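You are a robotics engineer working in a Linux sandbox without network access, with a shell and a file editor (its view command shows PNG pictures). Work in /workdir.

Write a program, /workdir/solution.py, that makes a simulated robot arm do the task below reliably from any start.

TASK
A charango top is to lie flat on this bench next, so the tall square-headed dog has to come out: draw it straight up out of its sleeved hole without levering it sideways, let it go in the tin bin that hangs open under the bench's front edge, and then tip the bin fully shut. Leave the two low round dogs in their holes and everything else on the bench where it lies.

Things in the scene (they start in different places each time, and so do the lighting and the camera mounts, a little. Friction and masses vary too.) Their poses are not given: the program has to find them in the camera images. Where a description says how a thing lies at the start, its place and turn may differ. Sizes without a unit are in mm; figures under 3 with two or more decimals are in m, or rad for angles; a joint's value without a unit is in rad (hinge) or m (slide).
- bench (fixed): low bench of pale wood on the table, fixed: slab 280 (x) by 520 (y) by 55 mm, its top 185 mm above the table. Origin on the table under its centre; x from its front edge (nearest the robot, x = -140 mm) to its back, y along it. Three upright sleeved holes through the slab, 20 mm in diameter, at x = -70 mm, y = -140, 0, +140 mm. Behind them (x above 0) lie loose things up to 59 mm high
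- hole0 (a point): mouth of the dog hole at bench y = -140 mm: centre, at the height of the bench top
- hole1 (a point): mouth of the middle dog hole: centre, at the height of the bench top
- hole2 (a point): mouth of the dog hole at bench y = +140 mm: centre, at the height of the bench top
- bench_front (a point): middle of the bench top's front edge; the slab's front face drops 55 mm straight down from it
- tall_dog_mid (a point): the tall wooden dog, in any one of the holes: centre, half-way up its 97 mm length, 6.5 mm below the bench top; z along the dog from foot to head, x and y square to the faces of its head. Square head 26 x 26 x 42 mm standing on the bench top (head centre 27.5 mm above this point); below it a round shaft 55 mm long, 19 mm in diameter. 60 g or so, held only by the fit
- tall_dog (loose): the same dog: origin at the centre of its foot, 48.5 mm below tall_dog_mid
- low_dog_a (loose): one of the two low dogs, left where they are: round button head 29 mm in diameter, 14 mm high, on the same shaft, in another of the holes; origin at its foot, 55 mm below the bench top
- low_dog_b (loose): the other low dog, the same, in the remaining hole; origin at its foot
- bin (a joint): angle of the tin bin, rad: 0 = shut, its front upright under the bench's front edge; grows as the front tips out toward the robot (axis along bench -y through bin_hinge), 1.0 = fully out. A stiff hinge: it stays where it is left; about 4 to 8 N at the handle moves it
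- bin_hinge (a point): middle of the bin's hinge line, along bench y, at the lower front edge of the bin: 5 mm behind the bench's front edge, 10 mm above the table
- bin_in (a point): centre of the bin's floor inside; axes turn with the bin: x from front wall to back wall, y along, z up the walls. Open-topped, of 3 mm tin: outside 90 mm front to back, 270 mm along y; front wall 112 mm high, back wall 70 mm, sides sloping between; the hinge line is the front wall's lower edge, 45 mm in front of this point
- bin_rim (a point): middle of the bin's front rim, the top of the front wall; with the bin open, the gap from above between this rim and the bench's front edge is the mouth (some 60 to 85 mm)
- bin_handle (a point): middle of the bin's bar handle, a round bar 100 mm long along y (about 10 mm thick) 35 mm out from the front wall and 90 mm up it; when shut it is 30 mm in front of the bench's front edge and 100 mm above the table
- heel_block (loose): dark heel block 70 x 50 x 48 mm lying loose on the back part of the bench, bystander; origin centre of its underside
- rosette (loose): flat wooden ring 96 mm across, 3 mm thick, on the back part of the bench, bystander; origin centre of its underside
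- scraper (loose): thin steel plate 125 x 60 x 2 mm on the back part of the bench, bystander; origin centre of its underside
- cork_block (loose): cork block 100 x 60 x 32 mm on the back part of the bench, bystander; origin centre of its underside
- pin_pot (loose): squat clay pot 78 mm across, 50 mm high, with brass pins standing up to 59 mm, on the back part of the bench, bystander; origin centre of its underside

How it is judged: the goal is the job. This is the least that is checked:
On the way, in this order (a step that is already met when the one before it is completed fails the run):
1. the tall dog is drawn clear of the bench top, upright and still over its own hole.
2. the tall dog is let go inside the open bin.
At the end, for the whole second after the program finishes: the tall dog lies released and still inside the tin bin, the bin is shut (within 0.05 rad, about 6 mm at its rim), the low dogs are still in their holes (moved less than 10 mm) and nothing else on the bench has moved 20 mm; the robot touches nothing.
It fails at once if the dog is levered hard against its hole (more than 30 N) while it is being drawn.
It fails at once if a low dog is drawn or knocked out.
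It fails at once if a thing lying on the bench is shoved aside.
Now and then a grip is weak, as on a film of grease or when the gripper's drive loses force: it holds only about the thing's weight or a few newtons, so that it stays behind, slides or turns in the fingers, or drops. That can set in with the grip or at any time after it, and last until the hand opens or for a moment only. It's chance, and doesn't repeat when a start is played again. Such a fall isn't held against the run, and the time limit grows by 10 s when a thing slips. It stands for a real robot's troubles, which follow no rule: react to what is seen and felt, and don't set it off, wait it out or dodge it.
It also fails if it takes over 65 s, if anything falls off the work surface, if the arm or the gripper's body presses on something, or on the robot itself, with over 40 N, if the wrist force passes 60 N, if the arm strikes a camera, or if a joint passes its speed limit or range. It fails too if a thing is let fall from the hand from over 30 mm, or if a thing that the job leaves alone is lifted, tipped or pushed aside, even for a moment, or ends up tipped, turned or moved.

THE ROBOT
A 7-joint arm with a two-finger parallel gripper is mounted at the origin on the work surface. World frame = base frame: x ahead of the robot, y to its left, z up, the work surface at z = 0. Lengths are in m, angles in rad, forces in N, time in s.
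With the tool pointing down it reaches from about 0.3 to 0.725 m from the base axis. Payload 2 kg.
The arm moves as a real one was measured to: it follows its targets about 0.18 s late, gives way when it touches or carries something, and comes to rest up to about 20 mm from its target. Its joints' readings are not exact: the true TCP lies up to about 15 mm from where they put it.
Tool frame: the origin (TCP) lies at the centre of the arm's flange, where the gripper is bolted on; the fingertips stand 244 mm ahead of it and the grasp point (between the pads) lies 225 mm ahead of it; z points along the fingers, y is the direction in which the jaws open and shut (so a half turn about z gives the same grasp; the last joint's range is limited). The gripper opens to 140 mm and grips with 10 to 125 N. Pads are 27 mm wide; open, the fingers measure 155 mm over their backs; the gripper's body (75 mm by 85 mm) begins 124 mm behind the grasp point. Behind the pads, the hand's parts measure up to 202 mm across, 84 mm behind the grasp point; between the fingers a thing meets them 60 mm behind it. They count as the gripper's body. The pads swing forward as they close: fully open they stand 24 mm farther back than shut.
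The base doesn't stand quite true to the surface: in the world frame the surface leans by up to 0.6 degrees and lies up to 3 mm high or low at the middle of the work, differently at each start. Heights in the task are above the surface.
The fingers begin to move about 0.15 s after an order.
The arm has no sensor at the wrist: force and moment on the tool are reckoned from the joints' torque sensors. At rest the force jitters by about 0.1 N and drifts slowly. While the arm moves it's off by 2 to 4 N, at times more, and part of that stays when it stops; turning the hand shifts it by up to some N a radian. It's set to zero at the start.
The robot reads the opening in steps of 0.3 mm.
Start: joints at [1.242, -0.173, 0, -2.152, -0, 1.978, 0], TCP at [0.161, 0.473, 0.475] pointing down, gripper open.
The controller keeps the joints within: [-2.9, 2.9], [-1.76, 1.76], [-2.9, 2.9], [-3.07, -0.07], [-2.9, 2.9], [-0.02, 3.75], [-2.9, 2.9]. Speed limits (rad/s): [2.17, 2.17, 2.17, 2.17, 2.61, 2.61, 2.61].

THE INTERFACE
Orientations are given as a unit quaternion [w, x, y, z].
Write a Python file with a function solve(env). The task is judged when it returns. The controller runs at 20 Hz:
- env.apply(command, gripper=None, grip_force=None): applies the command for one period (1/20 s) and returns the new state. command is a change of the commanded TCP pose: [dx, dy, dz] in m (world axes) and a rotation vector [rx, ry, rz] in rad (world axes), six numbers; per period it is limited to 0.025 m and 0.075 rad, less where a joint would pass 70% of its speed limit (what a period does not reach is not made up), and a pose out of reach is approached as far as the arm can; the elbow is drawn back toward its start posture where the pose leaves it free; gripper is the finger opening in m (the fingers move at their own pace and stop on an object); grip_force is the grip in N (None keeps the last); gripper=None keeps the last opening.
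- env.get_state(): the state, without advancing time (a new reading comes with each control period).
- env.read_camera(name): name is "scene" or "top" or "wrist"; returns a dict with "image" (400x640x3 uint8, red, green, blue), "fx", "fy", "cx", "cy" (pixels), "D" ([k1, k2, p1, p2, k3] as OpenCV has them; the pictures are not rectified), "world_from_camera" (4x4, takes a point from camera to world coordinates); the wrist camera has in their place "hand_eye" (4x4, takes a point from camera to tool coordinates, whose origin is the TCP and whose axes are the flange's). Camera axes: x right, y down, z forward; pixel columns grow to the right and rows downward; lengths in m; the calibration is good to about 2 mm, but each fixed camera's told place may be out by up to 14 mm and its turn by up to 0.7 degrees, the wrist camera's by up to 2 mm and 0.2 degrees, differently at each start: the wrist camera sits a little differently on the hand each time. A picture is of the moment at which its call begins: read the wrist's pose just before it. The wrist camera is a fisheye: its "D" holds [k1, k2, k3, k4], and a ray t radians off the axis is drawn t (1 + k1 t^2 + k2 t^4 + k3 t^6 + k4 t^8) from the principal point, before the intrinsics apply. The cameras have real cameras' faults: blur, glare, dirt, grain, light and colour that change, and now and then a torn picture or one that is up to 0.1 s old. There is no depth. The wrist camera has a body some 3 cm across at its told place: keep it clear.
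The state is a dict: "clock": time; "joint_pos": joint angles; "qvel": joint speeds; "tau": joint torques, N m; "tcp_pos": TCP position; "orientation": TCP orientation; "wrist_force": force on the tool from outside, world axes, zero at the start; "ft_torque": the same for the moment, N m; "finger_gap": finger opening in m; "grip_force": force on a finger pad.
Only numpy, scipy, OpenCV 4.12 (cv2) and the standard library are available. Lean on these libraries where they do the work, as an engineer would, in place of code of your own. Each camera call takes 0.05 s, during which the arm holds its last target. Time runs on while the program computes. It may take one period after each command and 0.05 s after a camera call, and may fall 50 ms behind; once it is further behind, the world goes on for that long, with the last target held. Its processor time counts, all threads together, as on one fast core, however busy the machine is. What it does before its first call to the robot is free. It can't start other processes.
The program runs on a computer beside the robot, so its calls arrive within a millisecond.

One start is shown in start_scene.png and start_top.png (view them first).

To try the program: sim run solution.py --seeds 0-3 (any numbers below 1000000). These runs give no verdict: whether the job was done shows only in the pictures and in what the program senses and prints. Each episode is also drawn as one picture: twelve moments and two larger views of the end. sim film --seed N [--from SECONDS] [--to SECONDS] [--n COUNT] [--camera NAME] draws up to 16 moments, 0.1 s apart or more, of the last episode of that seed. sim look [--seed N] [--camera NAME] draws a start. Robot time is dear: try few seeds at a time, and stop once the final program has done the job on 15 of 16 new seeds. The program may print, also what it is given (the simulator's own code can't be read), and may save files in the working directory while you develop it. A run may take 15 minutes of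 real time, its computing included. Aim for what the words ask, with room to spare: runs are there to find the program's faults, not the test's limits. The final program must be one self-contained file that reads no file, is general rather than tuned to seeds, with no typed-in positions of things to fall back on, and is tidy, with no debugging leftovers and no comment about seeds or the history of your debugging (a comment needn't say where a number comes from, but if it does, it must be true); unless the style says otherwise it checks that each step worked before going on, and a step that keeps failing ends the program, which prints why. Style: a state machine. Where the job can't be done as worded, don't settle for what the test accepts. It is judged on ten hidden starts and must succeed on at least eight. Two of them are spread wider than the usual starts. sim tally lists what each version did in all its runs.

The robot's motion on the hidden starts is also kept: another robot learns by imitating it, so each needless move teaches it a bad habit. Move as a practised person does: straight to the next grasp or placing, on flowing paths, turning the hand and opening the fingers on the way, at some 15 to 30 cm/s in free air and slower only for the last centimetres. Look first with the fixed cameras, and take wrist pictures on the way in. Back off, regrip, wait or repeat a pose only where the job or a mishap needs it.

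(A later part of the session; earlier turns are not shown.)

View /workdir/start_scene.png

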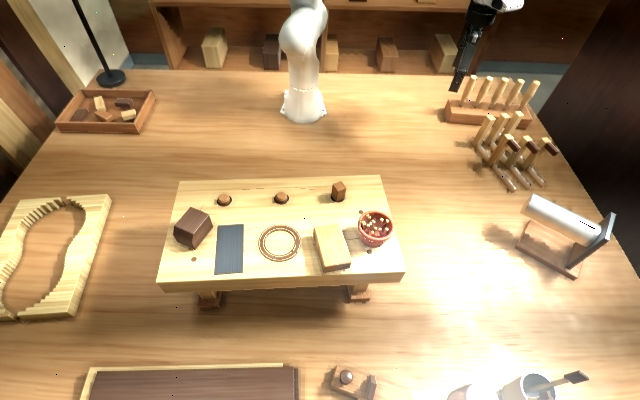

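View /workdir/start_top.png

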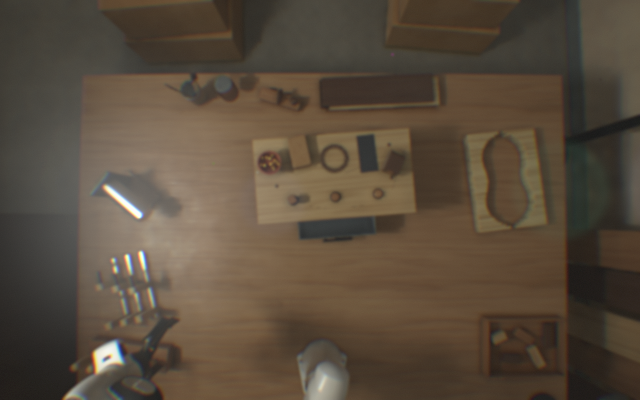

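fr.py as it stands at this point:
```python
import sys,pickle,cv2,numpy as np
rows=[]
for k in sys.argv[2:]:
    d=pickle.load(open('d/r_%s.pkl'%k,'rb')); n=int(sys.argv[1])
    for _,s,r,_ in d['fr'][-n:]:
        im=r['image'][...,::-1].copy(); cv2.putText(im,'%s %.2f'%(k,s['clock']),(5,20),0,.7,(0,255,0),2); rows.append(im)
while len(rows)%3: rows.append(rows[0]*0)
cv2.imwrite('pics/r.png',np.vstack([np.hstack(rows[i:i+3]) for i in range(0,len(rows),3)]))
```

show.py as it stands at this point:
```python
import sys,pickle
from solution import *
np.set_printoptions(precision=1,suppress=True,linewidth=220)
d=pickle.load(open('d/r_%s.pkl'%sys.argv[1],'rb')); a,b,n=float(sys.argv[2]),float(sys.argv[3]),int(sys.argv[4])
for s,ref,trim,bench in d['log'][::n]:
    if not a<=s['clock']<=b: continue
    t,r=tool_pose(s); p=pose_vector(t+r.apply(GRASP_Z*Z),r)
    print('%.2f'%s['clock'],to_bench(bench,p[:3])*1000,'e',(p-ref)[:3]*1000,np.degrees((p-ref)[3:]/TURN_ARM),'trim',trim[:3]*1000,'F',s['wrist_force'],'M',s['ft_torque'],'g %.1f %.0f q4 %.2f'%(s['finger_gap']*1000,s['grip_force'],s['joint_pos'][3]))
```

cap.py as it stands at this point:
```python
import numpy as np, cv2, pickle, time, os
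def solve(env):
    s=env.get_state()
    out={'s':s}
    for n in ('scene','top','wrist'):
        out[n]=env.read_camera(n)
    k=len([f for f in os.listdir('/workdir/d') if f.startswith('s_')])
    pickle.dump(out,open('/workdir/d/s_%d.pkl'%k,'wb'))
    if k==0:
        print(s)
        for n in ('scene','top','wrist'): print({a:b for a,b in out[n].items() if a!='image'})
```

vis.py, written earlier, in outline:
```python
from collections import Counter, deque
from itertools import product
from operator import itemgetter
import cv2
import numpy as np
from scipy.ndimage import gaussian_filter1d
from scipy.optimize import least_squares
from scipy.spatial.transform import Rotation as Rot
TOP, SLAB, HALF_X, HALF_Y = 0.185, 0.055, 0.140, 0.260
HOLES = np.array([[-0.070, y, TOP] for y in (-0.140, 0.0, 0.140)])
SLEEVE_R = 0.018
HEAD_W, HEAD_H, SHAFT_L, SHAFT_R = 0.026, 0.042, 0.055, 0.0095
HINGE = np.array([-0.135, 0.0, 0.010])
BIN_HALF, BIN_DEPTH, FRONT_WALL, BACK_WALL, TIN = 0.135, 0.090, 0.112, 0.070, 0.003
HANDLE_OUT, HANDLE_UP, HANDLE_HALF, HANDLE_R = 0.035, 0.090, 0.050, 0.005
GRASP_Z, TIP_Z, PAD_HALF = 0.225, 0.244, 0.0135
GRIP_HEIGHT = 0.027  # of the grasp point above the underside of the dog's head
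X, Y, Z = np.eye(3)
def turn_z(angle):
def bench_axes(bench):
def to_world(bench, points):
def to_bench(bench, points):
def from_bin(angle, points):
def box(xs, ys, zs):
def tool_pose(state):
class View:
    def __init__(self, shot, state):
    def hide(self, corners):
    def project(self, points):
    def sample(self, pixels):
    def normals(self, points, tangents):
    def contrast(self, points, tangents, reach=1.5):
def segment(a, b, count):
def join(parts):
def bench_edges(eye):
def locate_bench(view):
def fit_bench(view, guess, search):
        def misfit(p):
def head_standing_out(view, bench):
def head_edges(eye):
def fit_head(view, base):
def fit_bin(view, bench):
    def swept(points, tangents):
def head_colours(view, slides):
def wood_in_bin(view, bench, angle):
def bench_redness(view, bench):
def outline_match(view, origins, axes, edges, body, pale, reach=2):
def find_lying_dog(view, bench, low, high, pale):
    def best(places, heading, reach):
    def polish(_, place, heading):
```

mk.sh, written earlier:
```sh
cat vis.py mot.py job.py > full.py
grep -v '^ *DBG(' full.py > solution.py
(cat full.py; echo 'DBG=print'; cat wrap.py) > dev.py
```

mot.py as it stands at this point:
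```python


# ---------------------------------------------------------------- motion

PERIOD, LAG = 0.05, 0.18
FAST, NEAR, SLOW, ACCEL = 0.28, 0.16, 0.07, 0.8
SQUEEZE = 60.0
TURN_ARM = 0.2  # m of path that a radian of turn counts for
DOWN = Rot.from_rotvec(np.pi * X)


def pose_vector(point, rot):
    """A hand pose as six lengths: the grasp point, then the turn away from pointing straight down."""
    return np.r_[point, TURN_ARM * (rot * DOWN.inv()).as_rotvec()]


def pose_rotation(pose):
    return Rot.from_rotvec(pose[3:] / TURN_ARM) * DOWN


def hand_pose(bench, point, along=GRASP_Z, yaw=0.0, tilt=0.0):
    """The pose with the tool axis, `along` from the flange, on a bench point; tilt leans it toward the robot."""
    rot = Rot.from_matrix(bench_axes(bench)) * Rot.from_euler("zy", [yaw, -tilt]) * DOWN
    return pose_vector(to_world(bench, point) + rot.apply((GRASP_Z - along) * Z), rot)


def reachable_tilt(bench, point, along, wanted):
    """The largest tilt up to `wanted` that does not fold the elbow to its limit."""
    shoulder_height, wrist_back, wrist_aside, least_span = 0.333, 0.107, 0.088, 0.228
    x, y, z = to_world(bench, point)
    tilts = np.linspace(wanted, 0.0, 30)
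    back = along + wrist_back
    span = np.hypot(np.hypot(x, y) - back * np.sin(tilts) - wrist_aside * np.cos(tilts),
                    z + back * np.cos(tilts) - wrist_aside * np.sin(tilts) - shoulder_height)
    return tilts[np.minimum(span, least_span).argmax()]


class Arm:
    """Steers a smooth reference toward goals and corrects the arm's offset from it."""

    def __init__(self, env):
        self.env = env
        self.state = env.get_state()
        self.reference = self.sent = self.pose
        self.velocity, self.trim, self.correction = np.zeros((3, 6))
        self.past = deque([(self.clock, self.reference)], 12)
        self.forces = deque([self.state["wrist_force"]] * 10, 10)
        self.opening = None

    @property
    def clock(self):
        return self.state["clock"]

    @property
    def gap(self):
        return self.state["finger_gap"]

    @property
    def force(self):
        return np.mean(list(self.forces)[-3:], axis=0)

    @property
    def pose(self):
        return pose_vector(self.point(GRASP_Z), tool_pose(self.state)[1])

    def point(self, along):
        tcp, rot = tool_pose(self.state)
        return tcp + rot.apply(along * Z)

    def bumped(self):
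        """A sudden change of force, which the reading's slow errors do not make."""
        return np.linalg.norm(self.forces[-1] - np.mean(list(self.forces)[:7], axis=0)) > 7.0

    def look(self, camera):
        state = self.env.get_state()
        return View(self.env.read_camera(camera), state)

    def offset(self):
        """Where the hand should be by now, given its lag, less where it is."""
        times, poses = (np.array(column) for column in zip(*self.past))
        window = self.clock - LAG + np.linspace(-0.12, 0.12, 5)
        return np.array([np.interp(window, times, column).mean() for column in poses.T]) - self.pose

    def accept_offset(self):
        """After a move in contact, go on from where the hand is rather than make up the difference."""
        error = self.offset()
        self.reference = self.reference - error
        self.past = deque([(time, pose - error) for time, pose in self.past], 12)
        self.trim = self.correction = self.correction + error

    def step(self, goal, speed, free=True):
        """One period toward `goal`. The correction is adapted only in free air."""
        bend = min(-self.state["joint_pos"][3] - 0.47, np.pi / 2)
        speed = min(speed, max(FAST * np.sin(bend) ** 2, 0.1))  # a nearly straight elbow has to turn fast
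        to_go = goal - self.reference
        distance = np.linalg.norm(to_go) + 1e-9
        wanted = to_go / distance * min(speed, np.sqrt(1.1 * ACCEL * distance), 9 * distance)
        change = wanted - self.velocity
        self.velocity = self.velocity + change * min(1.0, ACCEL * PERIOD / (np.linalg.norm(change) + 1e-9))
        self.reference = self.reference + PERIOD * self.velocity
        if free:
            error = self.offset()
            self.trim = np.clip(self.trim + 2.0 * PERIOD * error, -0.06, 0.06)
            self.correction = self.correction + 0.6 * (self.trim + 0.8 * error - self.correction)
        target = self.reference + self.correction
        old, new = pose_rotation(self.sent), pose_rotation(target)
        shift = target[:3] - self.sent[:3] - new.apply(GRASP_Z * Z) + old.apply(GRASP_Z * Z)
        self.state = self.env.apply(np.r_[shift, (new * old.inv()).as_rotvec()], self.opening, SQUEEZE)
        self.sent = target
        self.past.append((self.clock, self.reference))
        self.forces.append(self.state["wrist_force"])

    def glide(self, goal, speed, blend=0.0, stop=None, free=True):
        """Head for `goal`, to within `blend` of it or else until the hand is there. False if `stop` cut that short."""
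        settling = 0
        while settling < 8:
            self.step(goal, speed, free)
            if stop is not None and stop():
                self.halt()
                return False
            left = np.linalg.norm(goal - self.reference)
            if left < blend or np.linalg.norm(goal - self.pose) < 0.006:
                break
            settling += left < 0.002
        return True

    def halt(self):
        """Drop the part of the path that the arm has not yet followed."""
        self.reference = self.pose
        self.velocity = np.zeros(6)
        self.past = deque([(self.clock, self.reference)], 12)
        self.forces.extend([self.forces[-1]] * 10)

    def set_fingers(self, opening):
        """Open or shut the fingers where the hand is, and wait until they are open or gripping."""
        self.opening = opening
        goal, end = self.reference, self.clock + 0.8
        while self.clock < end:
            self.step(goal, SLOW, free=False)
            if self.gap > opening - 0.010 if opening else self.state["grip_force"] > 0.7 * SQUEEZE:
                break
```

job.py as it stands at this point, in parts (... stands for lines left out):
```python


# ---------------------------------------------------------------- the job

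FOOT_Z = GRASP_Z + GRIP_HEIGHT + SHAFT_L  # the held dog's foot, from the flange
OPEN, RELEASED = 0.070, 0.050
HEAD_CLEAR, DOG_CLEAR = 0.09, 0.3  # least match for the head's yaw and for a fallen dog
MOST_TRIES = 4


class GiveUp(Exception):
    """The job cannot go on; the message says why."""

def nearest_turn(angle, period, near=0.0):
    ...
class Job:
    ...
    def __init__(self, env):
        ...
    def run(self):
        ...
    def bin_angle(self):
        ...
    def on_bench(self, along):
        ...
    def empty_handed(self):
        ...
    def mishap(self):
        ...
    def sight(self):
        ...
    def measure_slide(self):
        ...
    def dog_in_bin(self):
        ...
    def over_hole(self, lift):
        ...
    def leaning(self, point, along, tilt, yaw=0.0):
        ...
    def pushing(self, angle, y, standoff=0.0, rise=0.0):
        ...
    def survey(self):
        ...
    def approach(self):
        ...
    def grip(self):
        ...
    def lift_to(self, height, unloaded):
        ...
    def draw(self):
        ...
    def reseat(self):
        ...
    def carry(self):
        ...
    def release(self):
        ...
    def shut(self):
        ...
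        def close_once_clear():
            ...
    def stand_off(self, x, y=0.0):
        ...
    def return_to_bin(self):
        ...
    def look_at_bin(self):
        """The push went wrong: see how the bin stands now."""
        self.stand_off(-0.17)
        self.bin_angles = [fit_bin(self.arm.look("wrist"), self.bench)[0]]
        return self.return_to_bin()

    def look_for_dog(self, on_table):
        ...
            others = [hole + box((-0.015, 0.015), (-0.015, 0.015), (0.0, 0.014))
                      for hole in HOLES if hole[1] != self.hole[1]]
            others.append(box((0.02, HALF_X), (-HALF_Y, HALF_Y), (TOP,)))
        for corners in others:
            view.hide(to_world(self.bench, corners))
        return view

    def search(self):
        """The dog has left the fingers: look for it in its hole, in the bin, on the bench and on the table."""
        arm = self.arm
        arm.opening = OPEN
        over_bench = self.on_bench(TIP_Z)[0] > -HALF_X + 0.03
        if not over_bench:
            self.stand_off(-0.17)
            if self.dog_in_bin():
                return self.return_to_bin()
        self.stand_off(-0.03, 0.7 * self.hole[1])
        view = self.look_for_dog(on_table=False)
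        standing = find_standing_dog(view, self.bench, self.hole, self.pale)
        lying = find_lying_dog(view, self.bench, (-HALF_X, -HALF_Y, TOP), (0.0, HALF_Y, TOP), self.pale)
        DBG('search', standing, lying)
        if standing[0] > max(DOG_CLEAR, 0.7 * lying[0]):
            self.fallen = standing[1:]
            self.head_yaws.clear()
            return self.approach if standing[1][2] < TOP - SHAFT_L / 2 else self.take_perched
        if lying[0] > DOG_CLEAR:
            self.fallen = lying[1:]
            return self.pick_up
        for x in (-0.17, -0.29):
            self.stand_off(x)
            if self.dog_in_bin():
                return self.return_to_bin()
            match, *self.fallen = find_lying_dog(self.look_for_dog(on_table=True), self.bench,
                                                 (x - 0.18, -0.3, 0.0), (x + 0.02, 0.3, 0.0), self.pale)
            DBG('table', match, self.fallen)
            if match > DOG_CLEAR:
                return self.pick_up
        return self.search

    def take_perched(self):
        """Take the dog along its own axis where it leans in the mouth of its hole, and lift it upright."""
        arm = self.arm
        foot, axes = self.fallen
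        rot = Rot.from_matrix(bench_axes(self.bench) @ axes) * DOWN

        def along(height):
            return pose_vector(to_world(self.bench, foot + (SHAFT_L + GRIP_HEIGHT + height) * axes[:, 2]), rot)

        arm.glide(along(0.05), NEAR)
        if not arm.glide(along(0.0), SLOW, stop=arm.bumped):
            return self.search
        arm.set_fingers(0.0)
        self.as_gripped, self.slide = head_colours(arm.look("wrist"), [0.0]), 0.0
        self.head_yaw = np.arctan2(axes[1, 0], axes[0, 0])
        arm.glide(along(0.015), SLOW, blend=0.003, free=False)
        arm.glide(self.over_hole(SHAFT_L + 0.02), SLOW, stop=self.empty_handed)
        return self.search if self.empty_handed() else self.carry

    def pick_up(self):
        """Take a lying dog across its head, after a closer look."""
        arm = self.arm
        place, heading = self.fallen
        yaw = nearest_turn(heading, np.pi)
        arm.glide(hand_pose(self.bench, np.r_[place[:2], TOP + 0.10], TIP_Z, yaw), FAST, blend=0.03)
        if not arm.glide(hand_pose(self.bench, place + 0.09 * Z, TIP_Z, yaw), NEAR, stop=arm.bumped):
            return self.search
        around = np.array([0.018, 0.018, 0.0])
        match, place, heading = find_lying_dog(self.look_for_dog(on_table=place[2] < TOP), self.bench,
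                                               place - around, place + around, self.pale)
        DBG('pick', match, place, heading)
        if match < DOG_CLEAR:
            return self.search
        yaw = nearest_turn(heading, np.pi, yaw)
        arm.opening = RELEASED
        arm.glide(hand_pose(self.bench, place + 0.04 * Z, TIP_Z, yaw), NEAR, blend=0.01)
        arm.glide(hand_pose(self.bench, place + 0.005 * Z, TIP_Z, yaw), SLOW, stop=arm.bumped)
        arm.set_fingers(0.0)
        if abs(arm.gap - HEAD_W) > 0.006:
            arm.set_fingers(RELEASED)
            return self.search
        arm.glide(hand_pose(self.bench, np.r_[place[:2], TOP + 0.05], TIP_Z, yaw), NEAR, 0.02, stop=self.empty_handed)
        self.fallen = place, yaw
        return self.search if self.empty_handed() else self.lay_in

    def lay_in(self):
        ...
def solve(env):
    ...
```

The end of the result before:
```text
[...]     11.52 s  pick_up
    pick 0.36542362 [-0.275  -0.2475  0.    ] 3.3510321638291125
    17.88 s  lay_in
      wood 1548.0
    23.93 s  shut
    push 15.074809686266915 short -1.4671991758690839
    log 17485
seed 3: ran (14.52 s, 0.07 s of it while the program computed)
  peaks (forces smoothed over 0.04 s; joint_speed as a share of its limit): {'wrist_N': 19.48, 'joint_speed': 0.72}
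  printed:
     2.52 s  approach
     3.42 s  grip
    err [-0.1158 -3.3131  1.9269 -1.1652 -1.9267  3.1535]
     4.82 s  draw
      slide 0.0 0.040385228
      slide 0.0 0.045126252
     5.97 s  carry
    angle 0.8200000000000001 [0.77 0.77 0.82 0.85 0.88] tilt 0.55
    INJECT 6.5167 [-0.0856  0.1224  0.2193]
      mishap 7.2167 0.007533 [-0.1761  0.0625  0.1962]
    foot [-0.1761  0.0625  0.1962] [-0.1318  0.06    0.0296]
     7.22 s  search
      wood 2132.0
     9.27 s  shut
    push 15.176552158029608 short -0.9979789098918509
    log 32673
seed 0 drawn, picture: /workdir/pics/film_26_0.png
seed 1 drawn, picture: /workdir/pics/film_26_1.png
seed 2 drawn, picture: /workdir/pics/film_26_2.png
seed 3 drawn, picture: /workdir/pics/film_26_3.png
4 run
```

```bash
cd /workdir; python3 fr.py 6 17485;  cp pics/r.png pics/r2.png; python3 fr.py 1 32088 32673 62262; python3 - <<'E'
import cv2,numpy as np
cv2.imwrite('/workdir/pics/r.png',np.vstack([cv2.imread('/workdir/pics/r2.png'),cv2.imread('/workdir/pics/r.png')]))
E
python3 show.py 17485 11.5 24 5 | cut -c1-170
```

View /workdir/pics/r.png

```text
12.38 [-171.5    0.2  343.3] e [1.4 5.4 0. ] [0.2 0.1 0.2] trim [ 17.7 -15.2  11.2] F [ 0.4 -1.5  0.2] M [0.1 0.1 0.1] g 70.0 0 q4 -1.94
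12.62 [-176.1  -11.4  340.5] e [18.7 37.1  4. ] [-0.1  0.4 -2.1] trim [ 17.7 -16.8  11.5] F [-1.7  0.8  1.2] M [ 0.2 -0.  -0.2] g 70.0 0 q4 -1.96
12.88 [-193.7  -70.8  333.3] e [25.5 41.3  6.8] [-0.   0.4 -2.4] trim [ 16.6 -18.3  11.9] F [-1.2  0.7 -0.3] M [ 0.1 -0.  -0.1] g 70.0 0 q4 -2.05
13.12 [-222.5 -138.1  324.5] e [20.1 39.2  8.2] [ 0.4 -0.  -2.3] trim [ 16.6 -15.7  11.3] F [-2.1 -2.2 -0.1] M [ 0.1  0.1 -0.1] g 70.0 0 q4 -2.14
13.38 [-245.2 -191.9  312.5] e [15.7 36.5  4.2] [ 0.1 -0.1 -1.5] trim [ 18.1 -15.4  10.9] F [-1.  -2.2 -0.1] M [ 0.1  0.1 -0. ] g 70.0 0 q4 -2.21
13.62 [-260.4 -239.2  302.6] e [ 3.6  9.3 20.4] [ 0.4 -0.3 -0.8] trim [ 19.  -16.1  11.3] F [-0.2 -1.9 -0.1] M [-0.1  0.2  0. ] g 70.0 0 q4 -2.23
13.88 [-263.6 -245.8  273.8] e [ 0.2  4.4 31.6] [ 0.3 -0.7 -0.2] trim [ 19.9 -15.5  10.1] F [-1.2 -0.5  0.3] M [ 0.   0.1 -0.1] g 70.0 0 q4 -2.30
14.12 [-265.2 -245.5  229.7] e [-0.8  5.9 27.4] [ 0.1 -0.3  0. ] trim [ 20.1 -18.1   9.5] F [-0.4  0.5  0.2] M [ 0.   0.1 -0. ] g 70.0 0 q4 -2.39
14.38 [-265.6 -254.1  191.2] e [-1.8 -1.5 29.1] [-0.2 -0.1 -0.1] trim [ 21.1 -18.7  10.1] F [-0.4 -2.   0.8] M [-0.   0.1 -0. ] g 70.0 0 q4 -2.45
14.62 [-265.6 -252.6  152.2] e [-1.1  1.1 28.8] [-0.7  0.1  0.2] trim [ 22.1 -17.7   9.5] F [ 0.2 -0.5  0.3] M [0.1 0.1 0. ] g 70.0 0 q4 -2.51
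14.88 [-267.6 -254.   115.6] e [-3.1 -0.   5.9] [-0.3  0.3  0.2] trim [ 23.1 -17.9   9.6] F [-0.5 -1.3 -0.6] M [ 0.1  0.1 -0. ] g 70.0 0 q4 -2.55
15.18 [-265.9 -255.1  107.4] e [ 2.2 -4.  18.1] [-0.3  0.2 -1. ] trim [ 24.7 -17.2  10.8] F [-2.2 -2.1  1. ] M [ 0.1 -0.  -0.2] g 60.0 0 q4 -2.55
15.43 [-269.3 -249.3   84.8] e [ 4.5 -1.4 23.7] [-0.3 -0.4 -0.8] trim [ 24.1 -16.6   8.4] F [-0.5 -0.9  0.8] M [ 0.1  0.1 -0. ] g 49.9 0 q4 -2.60
15.68 [-278.4 -247.9   51.2] e [-3.9  0.6  7.7] [ 0.1  0.5 -0.1] trim [ 25.  -17.2   8.5] F [ 0.3 -1.8 -0.6] M [0.1 0.1 0. ] g 49.9 0 q4 -2.63
15.93 [-273.3 -247.9   40.9] e [ 1.6 -0.3 13.8] [-0.1 -0.1  0. ] trim [ 26.2 -17.3   9.9] F [-1.5 -0.2  1. ] M [ 0.   0.  -0.1] g 49.9 0 q4 -2.63
16.18 [-275.4 -247.5   27. ] e [-0.3  0.1  2.8] [-0.   0.1  0. ] trim [ 25.4 -17.2   8.4] F [ 0.5 -0.7  0.6] M [0.  0.2 0.1] g 49.9 0 q4 -2.64
16.43 [-277.4 -247.7   20.1] e [-2.5  0.  -4.1] [0.1 0.4 0. ] trim [ 25.4 -17.2   8.4] F [-0.6  0.9  1. ] M [0.9 0.1 0. ] g 27.6 1 q4 -2.64
16.68 [-276.3 -247.8   20.9] e [ -1.4  -0.4 -23.3] [-0.   0.2  0.1] trim [ 26.1 -17.1   9.8] F [-0.7 -1.5 -1.5] M [ 0.1  0.1 -0. ] g 23.2 60 q4 -2.64
16.93 [-272.9 -247.    43.2] e [  2.   -0.4 -40.9] [0.2 0.  0.2] trim [ 26. -17.  15.] F [-2.1 -1.2 -1.6] M [ 0.1  0.1 -0.2] g 23.2 60 q4 -2.62
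17.18 [-271.  -247.2   98.4] e [  3.8  -0.6 -25.8] [ 0.4 -0.6  0.1] trim [ 24.4 -16.9  18.2] F [-0.9 -2.3 -0.5] M [ 0.1  0.1 -0.1] g 23.2 60 q4 -2.59
17.43 [-275.3 -244.2  134.2] e [  0.    2.9 -30. ] [ 0.4 -0.7  0.2] trim [ 23.1 -17.5  16.5] F [-0.  -0.9 -2.1] M [0.2 0.2 0. ] g 23.2 60 q4 -2.57
17.68 [-273.4 -245.6  169.8] e [  1.7   1.2 -34.4] [ 0.6 -0.1  0.3] trim [ 23.  -19.1  18.8] F [-0.7 -1.6 -1.8] M [ 0.1  0.1 -0.1] g 23.2 60 q4 -2.51
17.93 [-272.2 -247.7  217.1] e [  2.2  -2.  -25.2] [ 0.3 -0.3 -0.1] trim [ 21.6 -19.2  20. ] F [-1.6 -1.  -0.8] M [ 0.1  0.1 -0.1] g 23.2 60 q4 -2.43
18.18 [-273.8 -242.   249.6] e [ -6.7 -18.4 -11.5] [ 1.   0.5 -6.4] trim [ 21. -19.  19.] F [-1.  -1.3 -0. ] M [-0.   0.2 -0.1] g 23.2 60 q4 -2.39
18.43 [-263.1 -212.5  263.2] e [ -7.9 -33.5   3.1] [  2.    2.  -10.7] trim [ 20.7 -17.8  18.8] F [-0.1 -2.8  0.6] M [-0.   0.1 -0.1] g 23.2 60 q4 -2.39
18.68 [-257.4 -160.4  263.7] e [-11.6 -27.    5.4] [  2.4   2.8 -10.7] trim [ 19.5 -18.3  17.1] F [-0.  -1.1 -0. ] M [ 0.3  0.2 -0.1] g 23.2 60 q4 -2.45
18.93 [-251.8 -118.1  258.2] e [-16.6 -30.2   1.9] [  2.1   2.  -10.7] trim [ 20.4 -20.4  16.1] F [ 0.8 -0.8 -1.1] M [0.2 0.5 0. ] g 23.2 60 q4 -2.54
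19.18 [-241.   -71.5  256.8] e [-15.6 -29.    2.4] [  2.2   2.1 -10.3] trim [ 23.1 -20.9  16.1] F [-0.5 -0.2 -1.9] M [ 0.2  0.5 -0. ] g 23.2 60 q4 -2.58
19.43 [-231.7  -27.4  254.1] e [-11.6 -15.8   2.1] [ 1.8  1.5 -6.6] trim [ 24.8 -22.7  15.9] F [ 0.8  0.8 -1.3] M [0.2 0.7 0.1] g 23.2 60 q4 -2.61
19.68 [-224.5   -5.8  248.1] e [-10.8  -2.3  23.2] [ 2.2  1.6 -1.5] trim [ 27.1 -24.4  15.9] F [-0.5  0.5 -0.3] M [0.2 0.6 0. ] g 23.2 60 q4 -2.64
19.93 [-215.9   -1.8  218.4] e [-10.7   1.2  30.3] [1.8 1.5 0.6] trim [ 29.  -24.7  13.8] F [-0.4 -0.9  0.4] M [ 0.1  0.8 -0. ] g 23.2 60 q4 -2.74
20.18 [-207.3    0.3  176.9] e [-11.    2.5  25.3] [1.9 1.9 1.6] trim [ 31.5 -25.6  13.2] F [ 0.3 -0.7 -1.9] M [ 0.2  1.  -0. ] g 23.2 60 q4 -2.84
20.43 [-196.8   -2.8  145.3] e [-6.9 -1.6 11.4] [0.1 0.8 0.6] trim [ 33.1 -25.4  13.3] F [-0.1 -0.8 -1.2] M [ 0.2  1.1 -0. ] g 23.2 60 q4 -2.89
20.68 [-193.1    0.1  129.8] e [-8.2  1.4  7.1] [0.2 0.4 0.7] trim [ 35.1 -25.   14. ] F [-0.3  0.2 -0.4] M [0.2 1.1 0. ] g 23.2 60 q4 -2.90
20.93 [-187.9   -2.5  120.8] e [-8.6 -1.2  9.5] [-0.5  0.3  0.3] trim [ 37.2 -25.   13.8] F [-1.4  1.   0.1] M [0.1 1.  0. ] g 23.2 60 q4 -2.90
21.18 [-182.4   -2.   108. ] e [-8.3 -0.7  7.9] [-0.2  0.5  0.3] trim [ 39.8 -24.   13.5] F [-1.4 -0.4 -0.3] M [ 0.2  1.  -0. ] g 23.2 60 q4 -2.88
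21.43 [-175.    -0.9   98.1] e [-1.9 -0.7  0.3] [-0.1  0.3  0.1] trim [ 41.2 -23.6  13.6] F [ 0.7  0.6 -1. ] M [0.1 1.1 0. ] g 23.2 60 q4 -2.86
21.68 [-173.    -0.1   96.5] e [ 2.9 -0.6 -6.6] [0.1 0.1 0.1] trim [ 41.3 -23.5  14. ] F [ 0.  -0.   1.2] M [0.2 1.  0. ] g 37.9 0 q4 -2.85
21.93 [-172.2    4.   104.8] e [ 21.5   0.6 -32.2] [ 0.5 -0.6 -0.6] trim [ 39.7 -23.8  15.8] F [ 0.8 -0.4 -0.2] M [ 0.1  1.  -0. ] g 37.9 0 q4 -2.85
22.18 [-186.8    3.2  145.4] e [ 24.9  -0.5 -26.3] [ 0.   0.6 -0.2] trim [ 33.9 -25.1  19.6] F [1.4 0.7 0.2] M [0.2 1.  0.1] g 37.9 0 q4 -2.87
22.43 [-213.6   -1.5  186.8] e [ 8.7 -2.7 -4.7] [-2.4  0.1  5.7] trim [ 29.7 -25.2  17.3] F [-1.4 -0.8  0.1] M [ 0.2  1.1 -0. ] g 37.9 0 q4 -2.93
22.68 [-225.7   -0.8  191.4] e [-1.8 -0.5  0.1] [-3.4 -0.4 14.1] trim [ 30.3 -24.2  14.6] F [-0.5 -2.  -0.3] M [ 0.3  1.  -0.1] g 37.9 0 q4 -2.94
22.93 [-225.    -1.7  193.3] e [-1.3 -1.5  5.1] [-4.3 -0.  14.6] trim [ 31.6 -24.2  14.8] F [-0.6 -0.7  0.4] M [ 0.3  1.  -0. ] g 37.9 0 q4 -2.92
23.18 [-220.8   -4.2  191.9] e [ 2.5 -4.5  6.9] [-4.2 -0.1 14.4] trim [ 31.2 -22.6  12.4] F [-0.5 -0.5  0.1] M [ 0.2  0.9 -0.1] g 37.9 0 q4 -2.89
23.43 [-222.5   -4.3  183.6] e [ 0.7 -4.4  1.1] [-3.3  0.2 11.2] trim [ 30.4 -20.4  11.5] F [-0.9 -2.2  0.7] M [ 0.2  1.  -0. ] g 37.9 0 q4 -2.89
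23.68 [-221.1   -3.7  183.4] e [ 2.2 -4.   2.1] [-1.9 -0.2  4.9] trim [ 29.8 -18.2  11.4] F [-1.5 -1.   1. ] M [ 0.2  0.9 -0.1] g 37.9 0 q4 -2.88
23.93 [-221.1   -3.3  183.1] e [ 2.2 -3.6  1.9] [-0.7 -0.3  0.5] trim [ 28.7 -16.3  10.6] F [-0.9 -0.5  0.5] M [ 0.2  1.  -0. ] g 37.9 0 q4 -2.88
```

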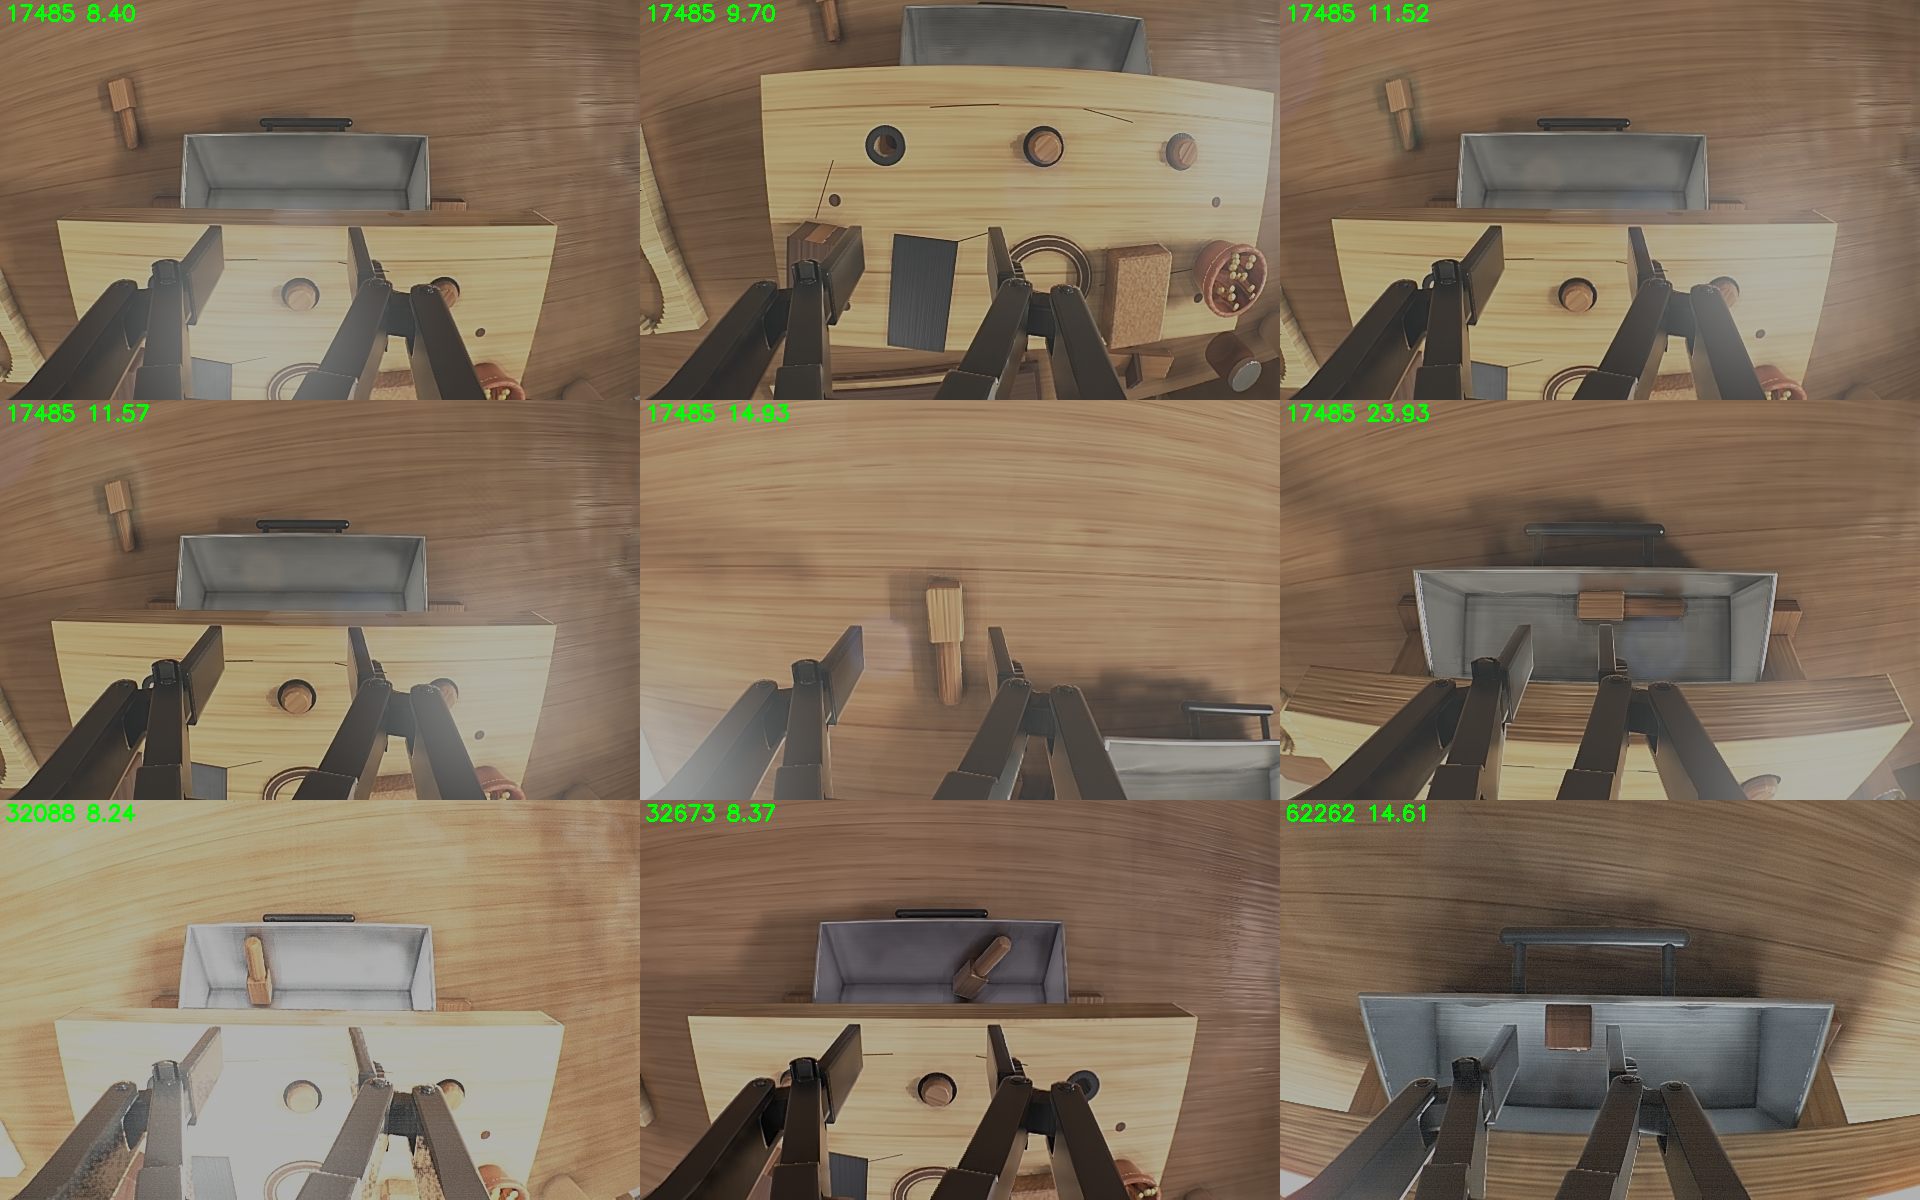

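```bash
cd /workdir; python3 - <<'E'
s=open('mot.py').read()
s=s.replace("""        target = self.reference + self.correction
""","""        target = self.sent + limited(self.reference + self.correction - self.sent, MOST_STEP)
""")
s=s.replace("""        change = wanted - self.velocity
        self.velocity = self.velocity + change * min(1.0, ACCEL * PERIOD / (np.linalg.norm(change) + 1e-9))
""","""        self.velocity = self.velocity + limited(wanted - self.velocity, ACCEL * PERIOD)
""")
s=s.replace("def pose_vector","def limited(vector, length):\n    return vector * min(1.0, length / (np.linalg.norm(vector) + 1e-9))\n\n\ndef pose_vector")
s=s.replace("SQUEEZE = 60.0\n","MOST_STEP = 0.016  # per period, within what the controller carries out\nSQUEEZE = 60.0\n")
open('mot.py','w').write(s)
s=open('job.py').read()
a=s.index("    def search(self)"); b=s.index("    def take_perched")
s=s[:a]+'''    def search_bench(self):
        self.stand_off(-0.03, 0.7 * self.hole[1])
        view = self.look_for_dog(on_table=False)
        standing = find_standing_dog(view, self.bench, self.hole, self.pale)
        lying = find_lying_dog(view, self.bench, (-HALF_X + 0.008, -HALF_Y, TOP), (0.0, HALF_Y, TOP), self.pale)
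        DBG('search', standing, lying)
        if standing[0] > max(DOG_LIKELY, 0.7 * lying[0]):
            self.fallen = standing[1:]
            self.head_yaws.clear()
            return self.approach if standing[1][2] < TOP - SHAFT_L / 2 else self.take_perched
        self.fallen = lying[1:]
        return self.pick_up if lying[0] > DOG_CLEAR else None

    def search_front(self, x):
        self.stand_off(x)
        if self.dog_in_bin():
            return self.return_to_bin
        match, *self.fallen = find_lying_dog(self.look_for_dog(on_table=True), self.bench,
                                             (x - 0.18, -0.33, 0.0), (x + 0.02, 0.33, 0.0), self.pale)
        DBG('table', match, self.fallen)
        return self.pick_up if match > DOG_CLEAR else None

    def search(self):
        """The dog has left the fingers: look for it on the bench, in the bin and on the table, nearest first."""
        self.arm.opening = OPEN
        if self.on_bench(TIP_Z)[0] > -HALF_X + 0.03:
            found = self.search_bench() or self.search_front(-0.17)
        else:
            found = self.search_front(-0.17) or self.search_bench()
        return found or self.search_front(-0.29) or self.search

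'''+s[b:]
s=s.replace("        return self.return_to_bin()","        return self.return_to_bin")
s=s.replace("HEAD_CLEAR, DOG_CLEAR = 0.09, 0.3  # least match for the head's yaw and for a fallen dog","HEAD_CLEAR, DOG_LIKELY, DOG_CLEAR = 0.09, 0.27, 0.42  # least picture matches for the head's yaw and a fallen dog")
s=s.replace("if match < DOG_CLEAR:","if match < DOG_LIKELY:")
open('job.py','w').write(s)
E
sh mk.sh
cat > cap.py <<'E'
import pickle
def solve(env):
    out={n:env.read_camera(n) for n in ('top','scene')}
    k='%d'%(int(abs(out['top']['world_from_camera'][0,3])*1e7)%100000); print(k)
    pickle.dump(out,open('/workdir/d/c_%s.pkl'%k,'wb'))
E
sim run cap.py --seeds 100-123 | grep -v -e peaks -e printed | paste - - | cut -c1-60 | tr '\n' ';'
cat > a6.py <<'E'
from vis import *
import pickle,glob
np.set_printoptions(precision=3,suppress=True,linewidth=200)
ims=[]
for f in sorted(glob.glob('d/c_*')):
    d=pickle.load(open(f,'rb')); V=[View(d[n],None) for n in('top','scene')]
    (t,tm),(s,sm)=(fit_bench(v,locate_bench(v),.008) for v in V); dk=head_standing_out(V[1],s)
    y,c=fit_head(V[1],to_world(s,HOLES[dk.argmax()]))
    print(f,t[[0,1,3]],(s-t)[[0,1,3]],'%.2f %.2f'%(tm,sm),dk,'bin %.2f %.2f'%fit_bin(V[0],t),'yaw %.0f %.2f'%(np.degrees(y),c))
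    P=np.stack(np.broadcast_arrays(np.arange(-.17,0,.001)[:,None],np.arange(-.2,.2,.001)[None],TOP),-1)
    im=cv2.remap(d['scene']['image'],V[1].project(to_world(s,P)).astype(np.float32),None,1)[...,::-1].copy(); cv2.circle(im,(60+140*int(dk.argmax()),150),5,(255,0,0),-1); ims.append(im)
cv2.imwrite('pics/r.png',np.vstack([np.hstack(ims[i:i+4]) for i in range(0,24,4)]))
E
python3 a6.py
```

View /workdir/pics/r.png

```text
seed 100: ran (1.4 s)	    41439;seed 101: ran (1.4 s)	    83489;seed 102: ran (1.4 s)	    18234;seed 103: ran (1.4 s)	    20384;seed 104: ran (1.4 s)	    69063;seed 105: ran (1.4 s)	    49923;seed 106: ran (1.4 s)	    72649;seed 107: ran (1.4 s)	    45247;seed 108: ran (1.4 s)	    7099;seed 109: ran (1.4 s)	    94712;seed 110: ran (1.4 s)	    48095;seed 111: ran (1.4 s)	    15278;seed 112: ran (1.4 s)	    1400;seed 113: ran (1.4 s)	    72383;seed 114: ran (1.4 s)	    32763;seed 115: ran (1.4 s)	    88818;seed 116: ran (1.4 s)	    51335;seed 117: ran (1.4 s)	    74059;seed 118: ran (1.4 s)	    13533;seed 119: ran (1.4 s)	    48937;seed 120: ran (1.4 s)	    69817;seed 121: ran (1.4 s)	    47301;seed 122: ran (1.4 s)	    369;seed 123: ran (1.4 s)	    26308;24 run	;d/c_13533.pkl [ 0.598 -0.017 -0.09 ] [0.185 0.324 0.23 ] 0.90 0.00 [-0.     0.008  0.139] bin 0.65 0.56 yaw 0 0.02
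d/c_1400.pkl [ 0.641  0.029 -0.142] [ 0.011 -0.02  -0.008] 0.98 1.00 [0.252 0.082 0.041] bin 0.65 0.69 yaw 66 0.05
d/c_15278.pkl [ 0.583 -0.141  0.042] [-0.007  0.016  0.005] 0.93 1.00 [ 0.058 -0.016  0.365] bin 0.72 0.64 yaw 36 0.03
d/c_18234.pkl [ 0.622 -0.026 -0.06 ] [-0.016 -0.008  0.016] 0.99 1.00 [0.397 0.074 0.012] bin 0.62 0.69 yaw 6 0.04
d/c_20384.pkl [ 0.603 -0.074  0.111] [ 0.003 -0.03  -0.004] 1.00 0.81 [0.001 0.253 0.007] bin 0.66 0.58 yaw 12 0.09
d/c_26308.pkl [ 0.627 -0.127 -0.089] [-0.017 -0.01  -0.003] 0.99 0.61 [0.037 0.018 0.   ] bin 0.75 0.46 yaw 75 0.01
d/c_32763.pkl [ 0.564 -0.176  0.059] [0.001 0.024 0.004] 0.88 0.75 [ 0.444  0.059 -0.004] bin 0.97 0.59 yaw 3 0.05
d/c_369.pkl [ 0.575 -0.139 -0.092] [0.023 0.008 0.009] 0.99 0.76 [0.009 0.009 0.205] bin 0.72 0.66 yaw 60 0.03
d/c_41439.pkl [ 0.603  0.001 -0.138] [ 0.003  0.025 -0.012] 0.97 0.78 [0.314 0.008 0.017] bin 0.78 0.71 yaw 6 0.02
d/c_45247.pkl [ 0.632 -0.098  0.071] [ 0.018  0.008 -0.003] 1.00 0.99 [-0.004  0.397  0.02 ] bin 0.73 0.81 yaw 36 0.03
d/c_47301.pkl [ 0.625 -0.118  0.018] [0.012 0.021 0.002] 0.98 1.00 [0.045 0.009 0.266] bin 0.71 0.58 yaw 0 0.08
d/c_48095.pkl [ 0.617 -0.082  0.002] [0.031 0.004 0.002] 1.00 0.52 [ 0.236 -0.     0.   ] bin 0.74 0.63 yaw 27 0.08
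d/c_48937.pkl [ 0.57   0.082 -0.101] [-0.013 -0.022 -0.004] 0.66 0.76 [0.009 0.127 0.   ] bin 0.81 0.64 yaw 24 0.01
d/c_49923.pkl [ 0.624  0.025 -0.01 ] [-0.034 -0.023  0.019] 0.89 0.59 [0.025 0.003 0.207] bin 0.76 0.57 yaw 0 0.08
d/c_51335.pkl [0.593 0.01  0.131] [ 0.003 -0.012  0.004] 1.00 0.98 [0.024 0.033 0.263] bin 0.71 0.55 yaw 15 0.05
d/c_69063.pkl [ 0.566  0.073 -0.108] [ 0.017 -0.001 -0.009] 1.00 0.98 [0.335 0.018 0.016] bin 0.97 0.56 yaw 78 0.02
d/c_69817.pkl [ 0.56  -0.118  0.045] [ 0.     0.008 -0.009] 0.96 0.98 [ 0.351 -0.002  0.004] bin 0.70 0.44 yaw 0 0.01
d/c_7099.pkl [ 0.56   0.121 -0.048] [-0.02   0.012 -0.002] 0.88 0.74 [0.004 0.238 0.003] bin 0.72 0.53 yaw 30 0.03
d/c_72383.pkl [ 0.599 -0.132  0.031] [-0.02  -0.004  0.011] 0.98 0.98 [0.001 0.012 0.209] bin 0.96 0.61 yaw 69 0.05
d/c_72649.pkl [ 0.62  -0.047 -0.023] [-0.004  0.003  0.021] 0.98 0.86 [0.37  0.028 0.018] bin 0.67 0.80 yaw 72 0.05
d/c_74059.pkl [ 0.574 -0.081 -0.051] [-0.007 -0.015  0.017] 0.85 0.97 [0.001 0.192 0.003] bin 0.97 0.66 yaw 84 0.07
d/c_83489.pkl [ 0.599 -0.125  0.028] [ 0.009  0.004 -0.001] 0.93 1.00 [0.005 0.003 0.157] bin 0.86 0.55 yaw 87 0.07
d/c_88818.pkl [0.596 0.115 0.092] [ 0.014 -0.018  0.001] 0.99 0.98 [0.028 0.    0.182] bin 0.68 0.54 yaw 3 0.02
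d/c_94712.pkl [ 0.61   0.013 -0.049] [ 0.008  0.034 -0.008] 0.88 1.00 [0.018 0.555 0.02 ] bin 0.98 0.70 yaw 84 0.09
```

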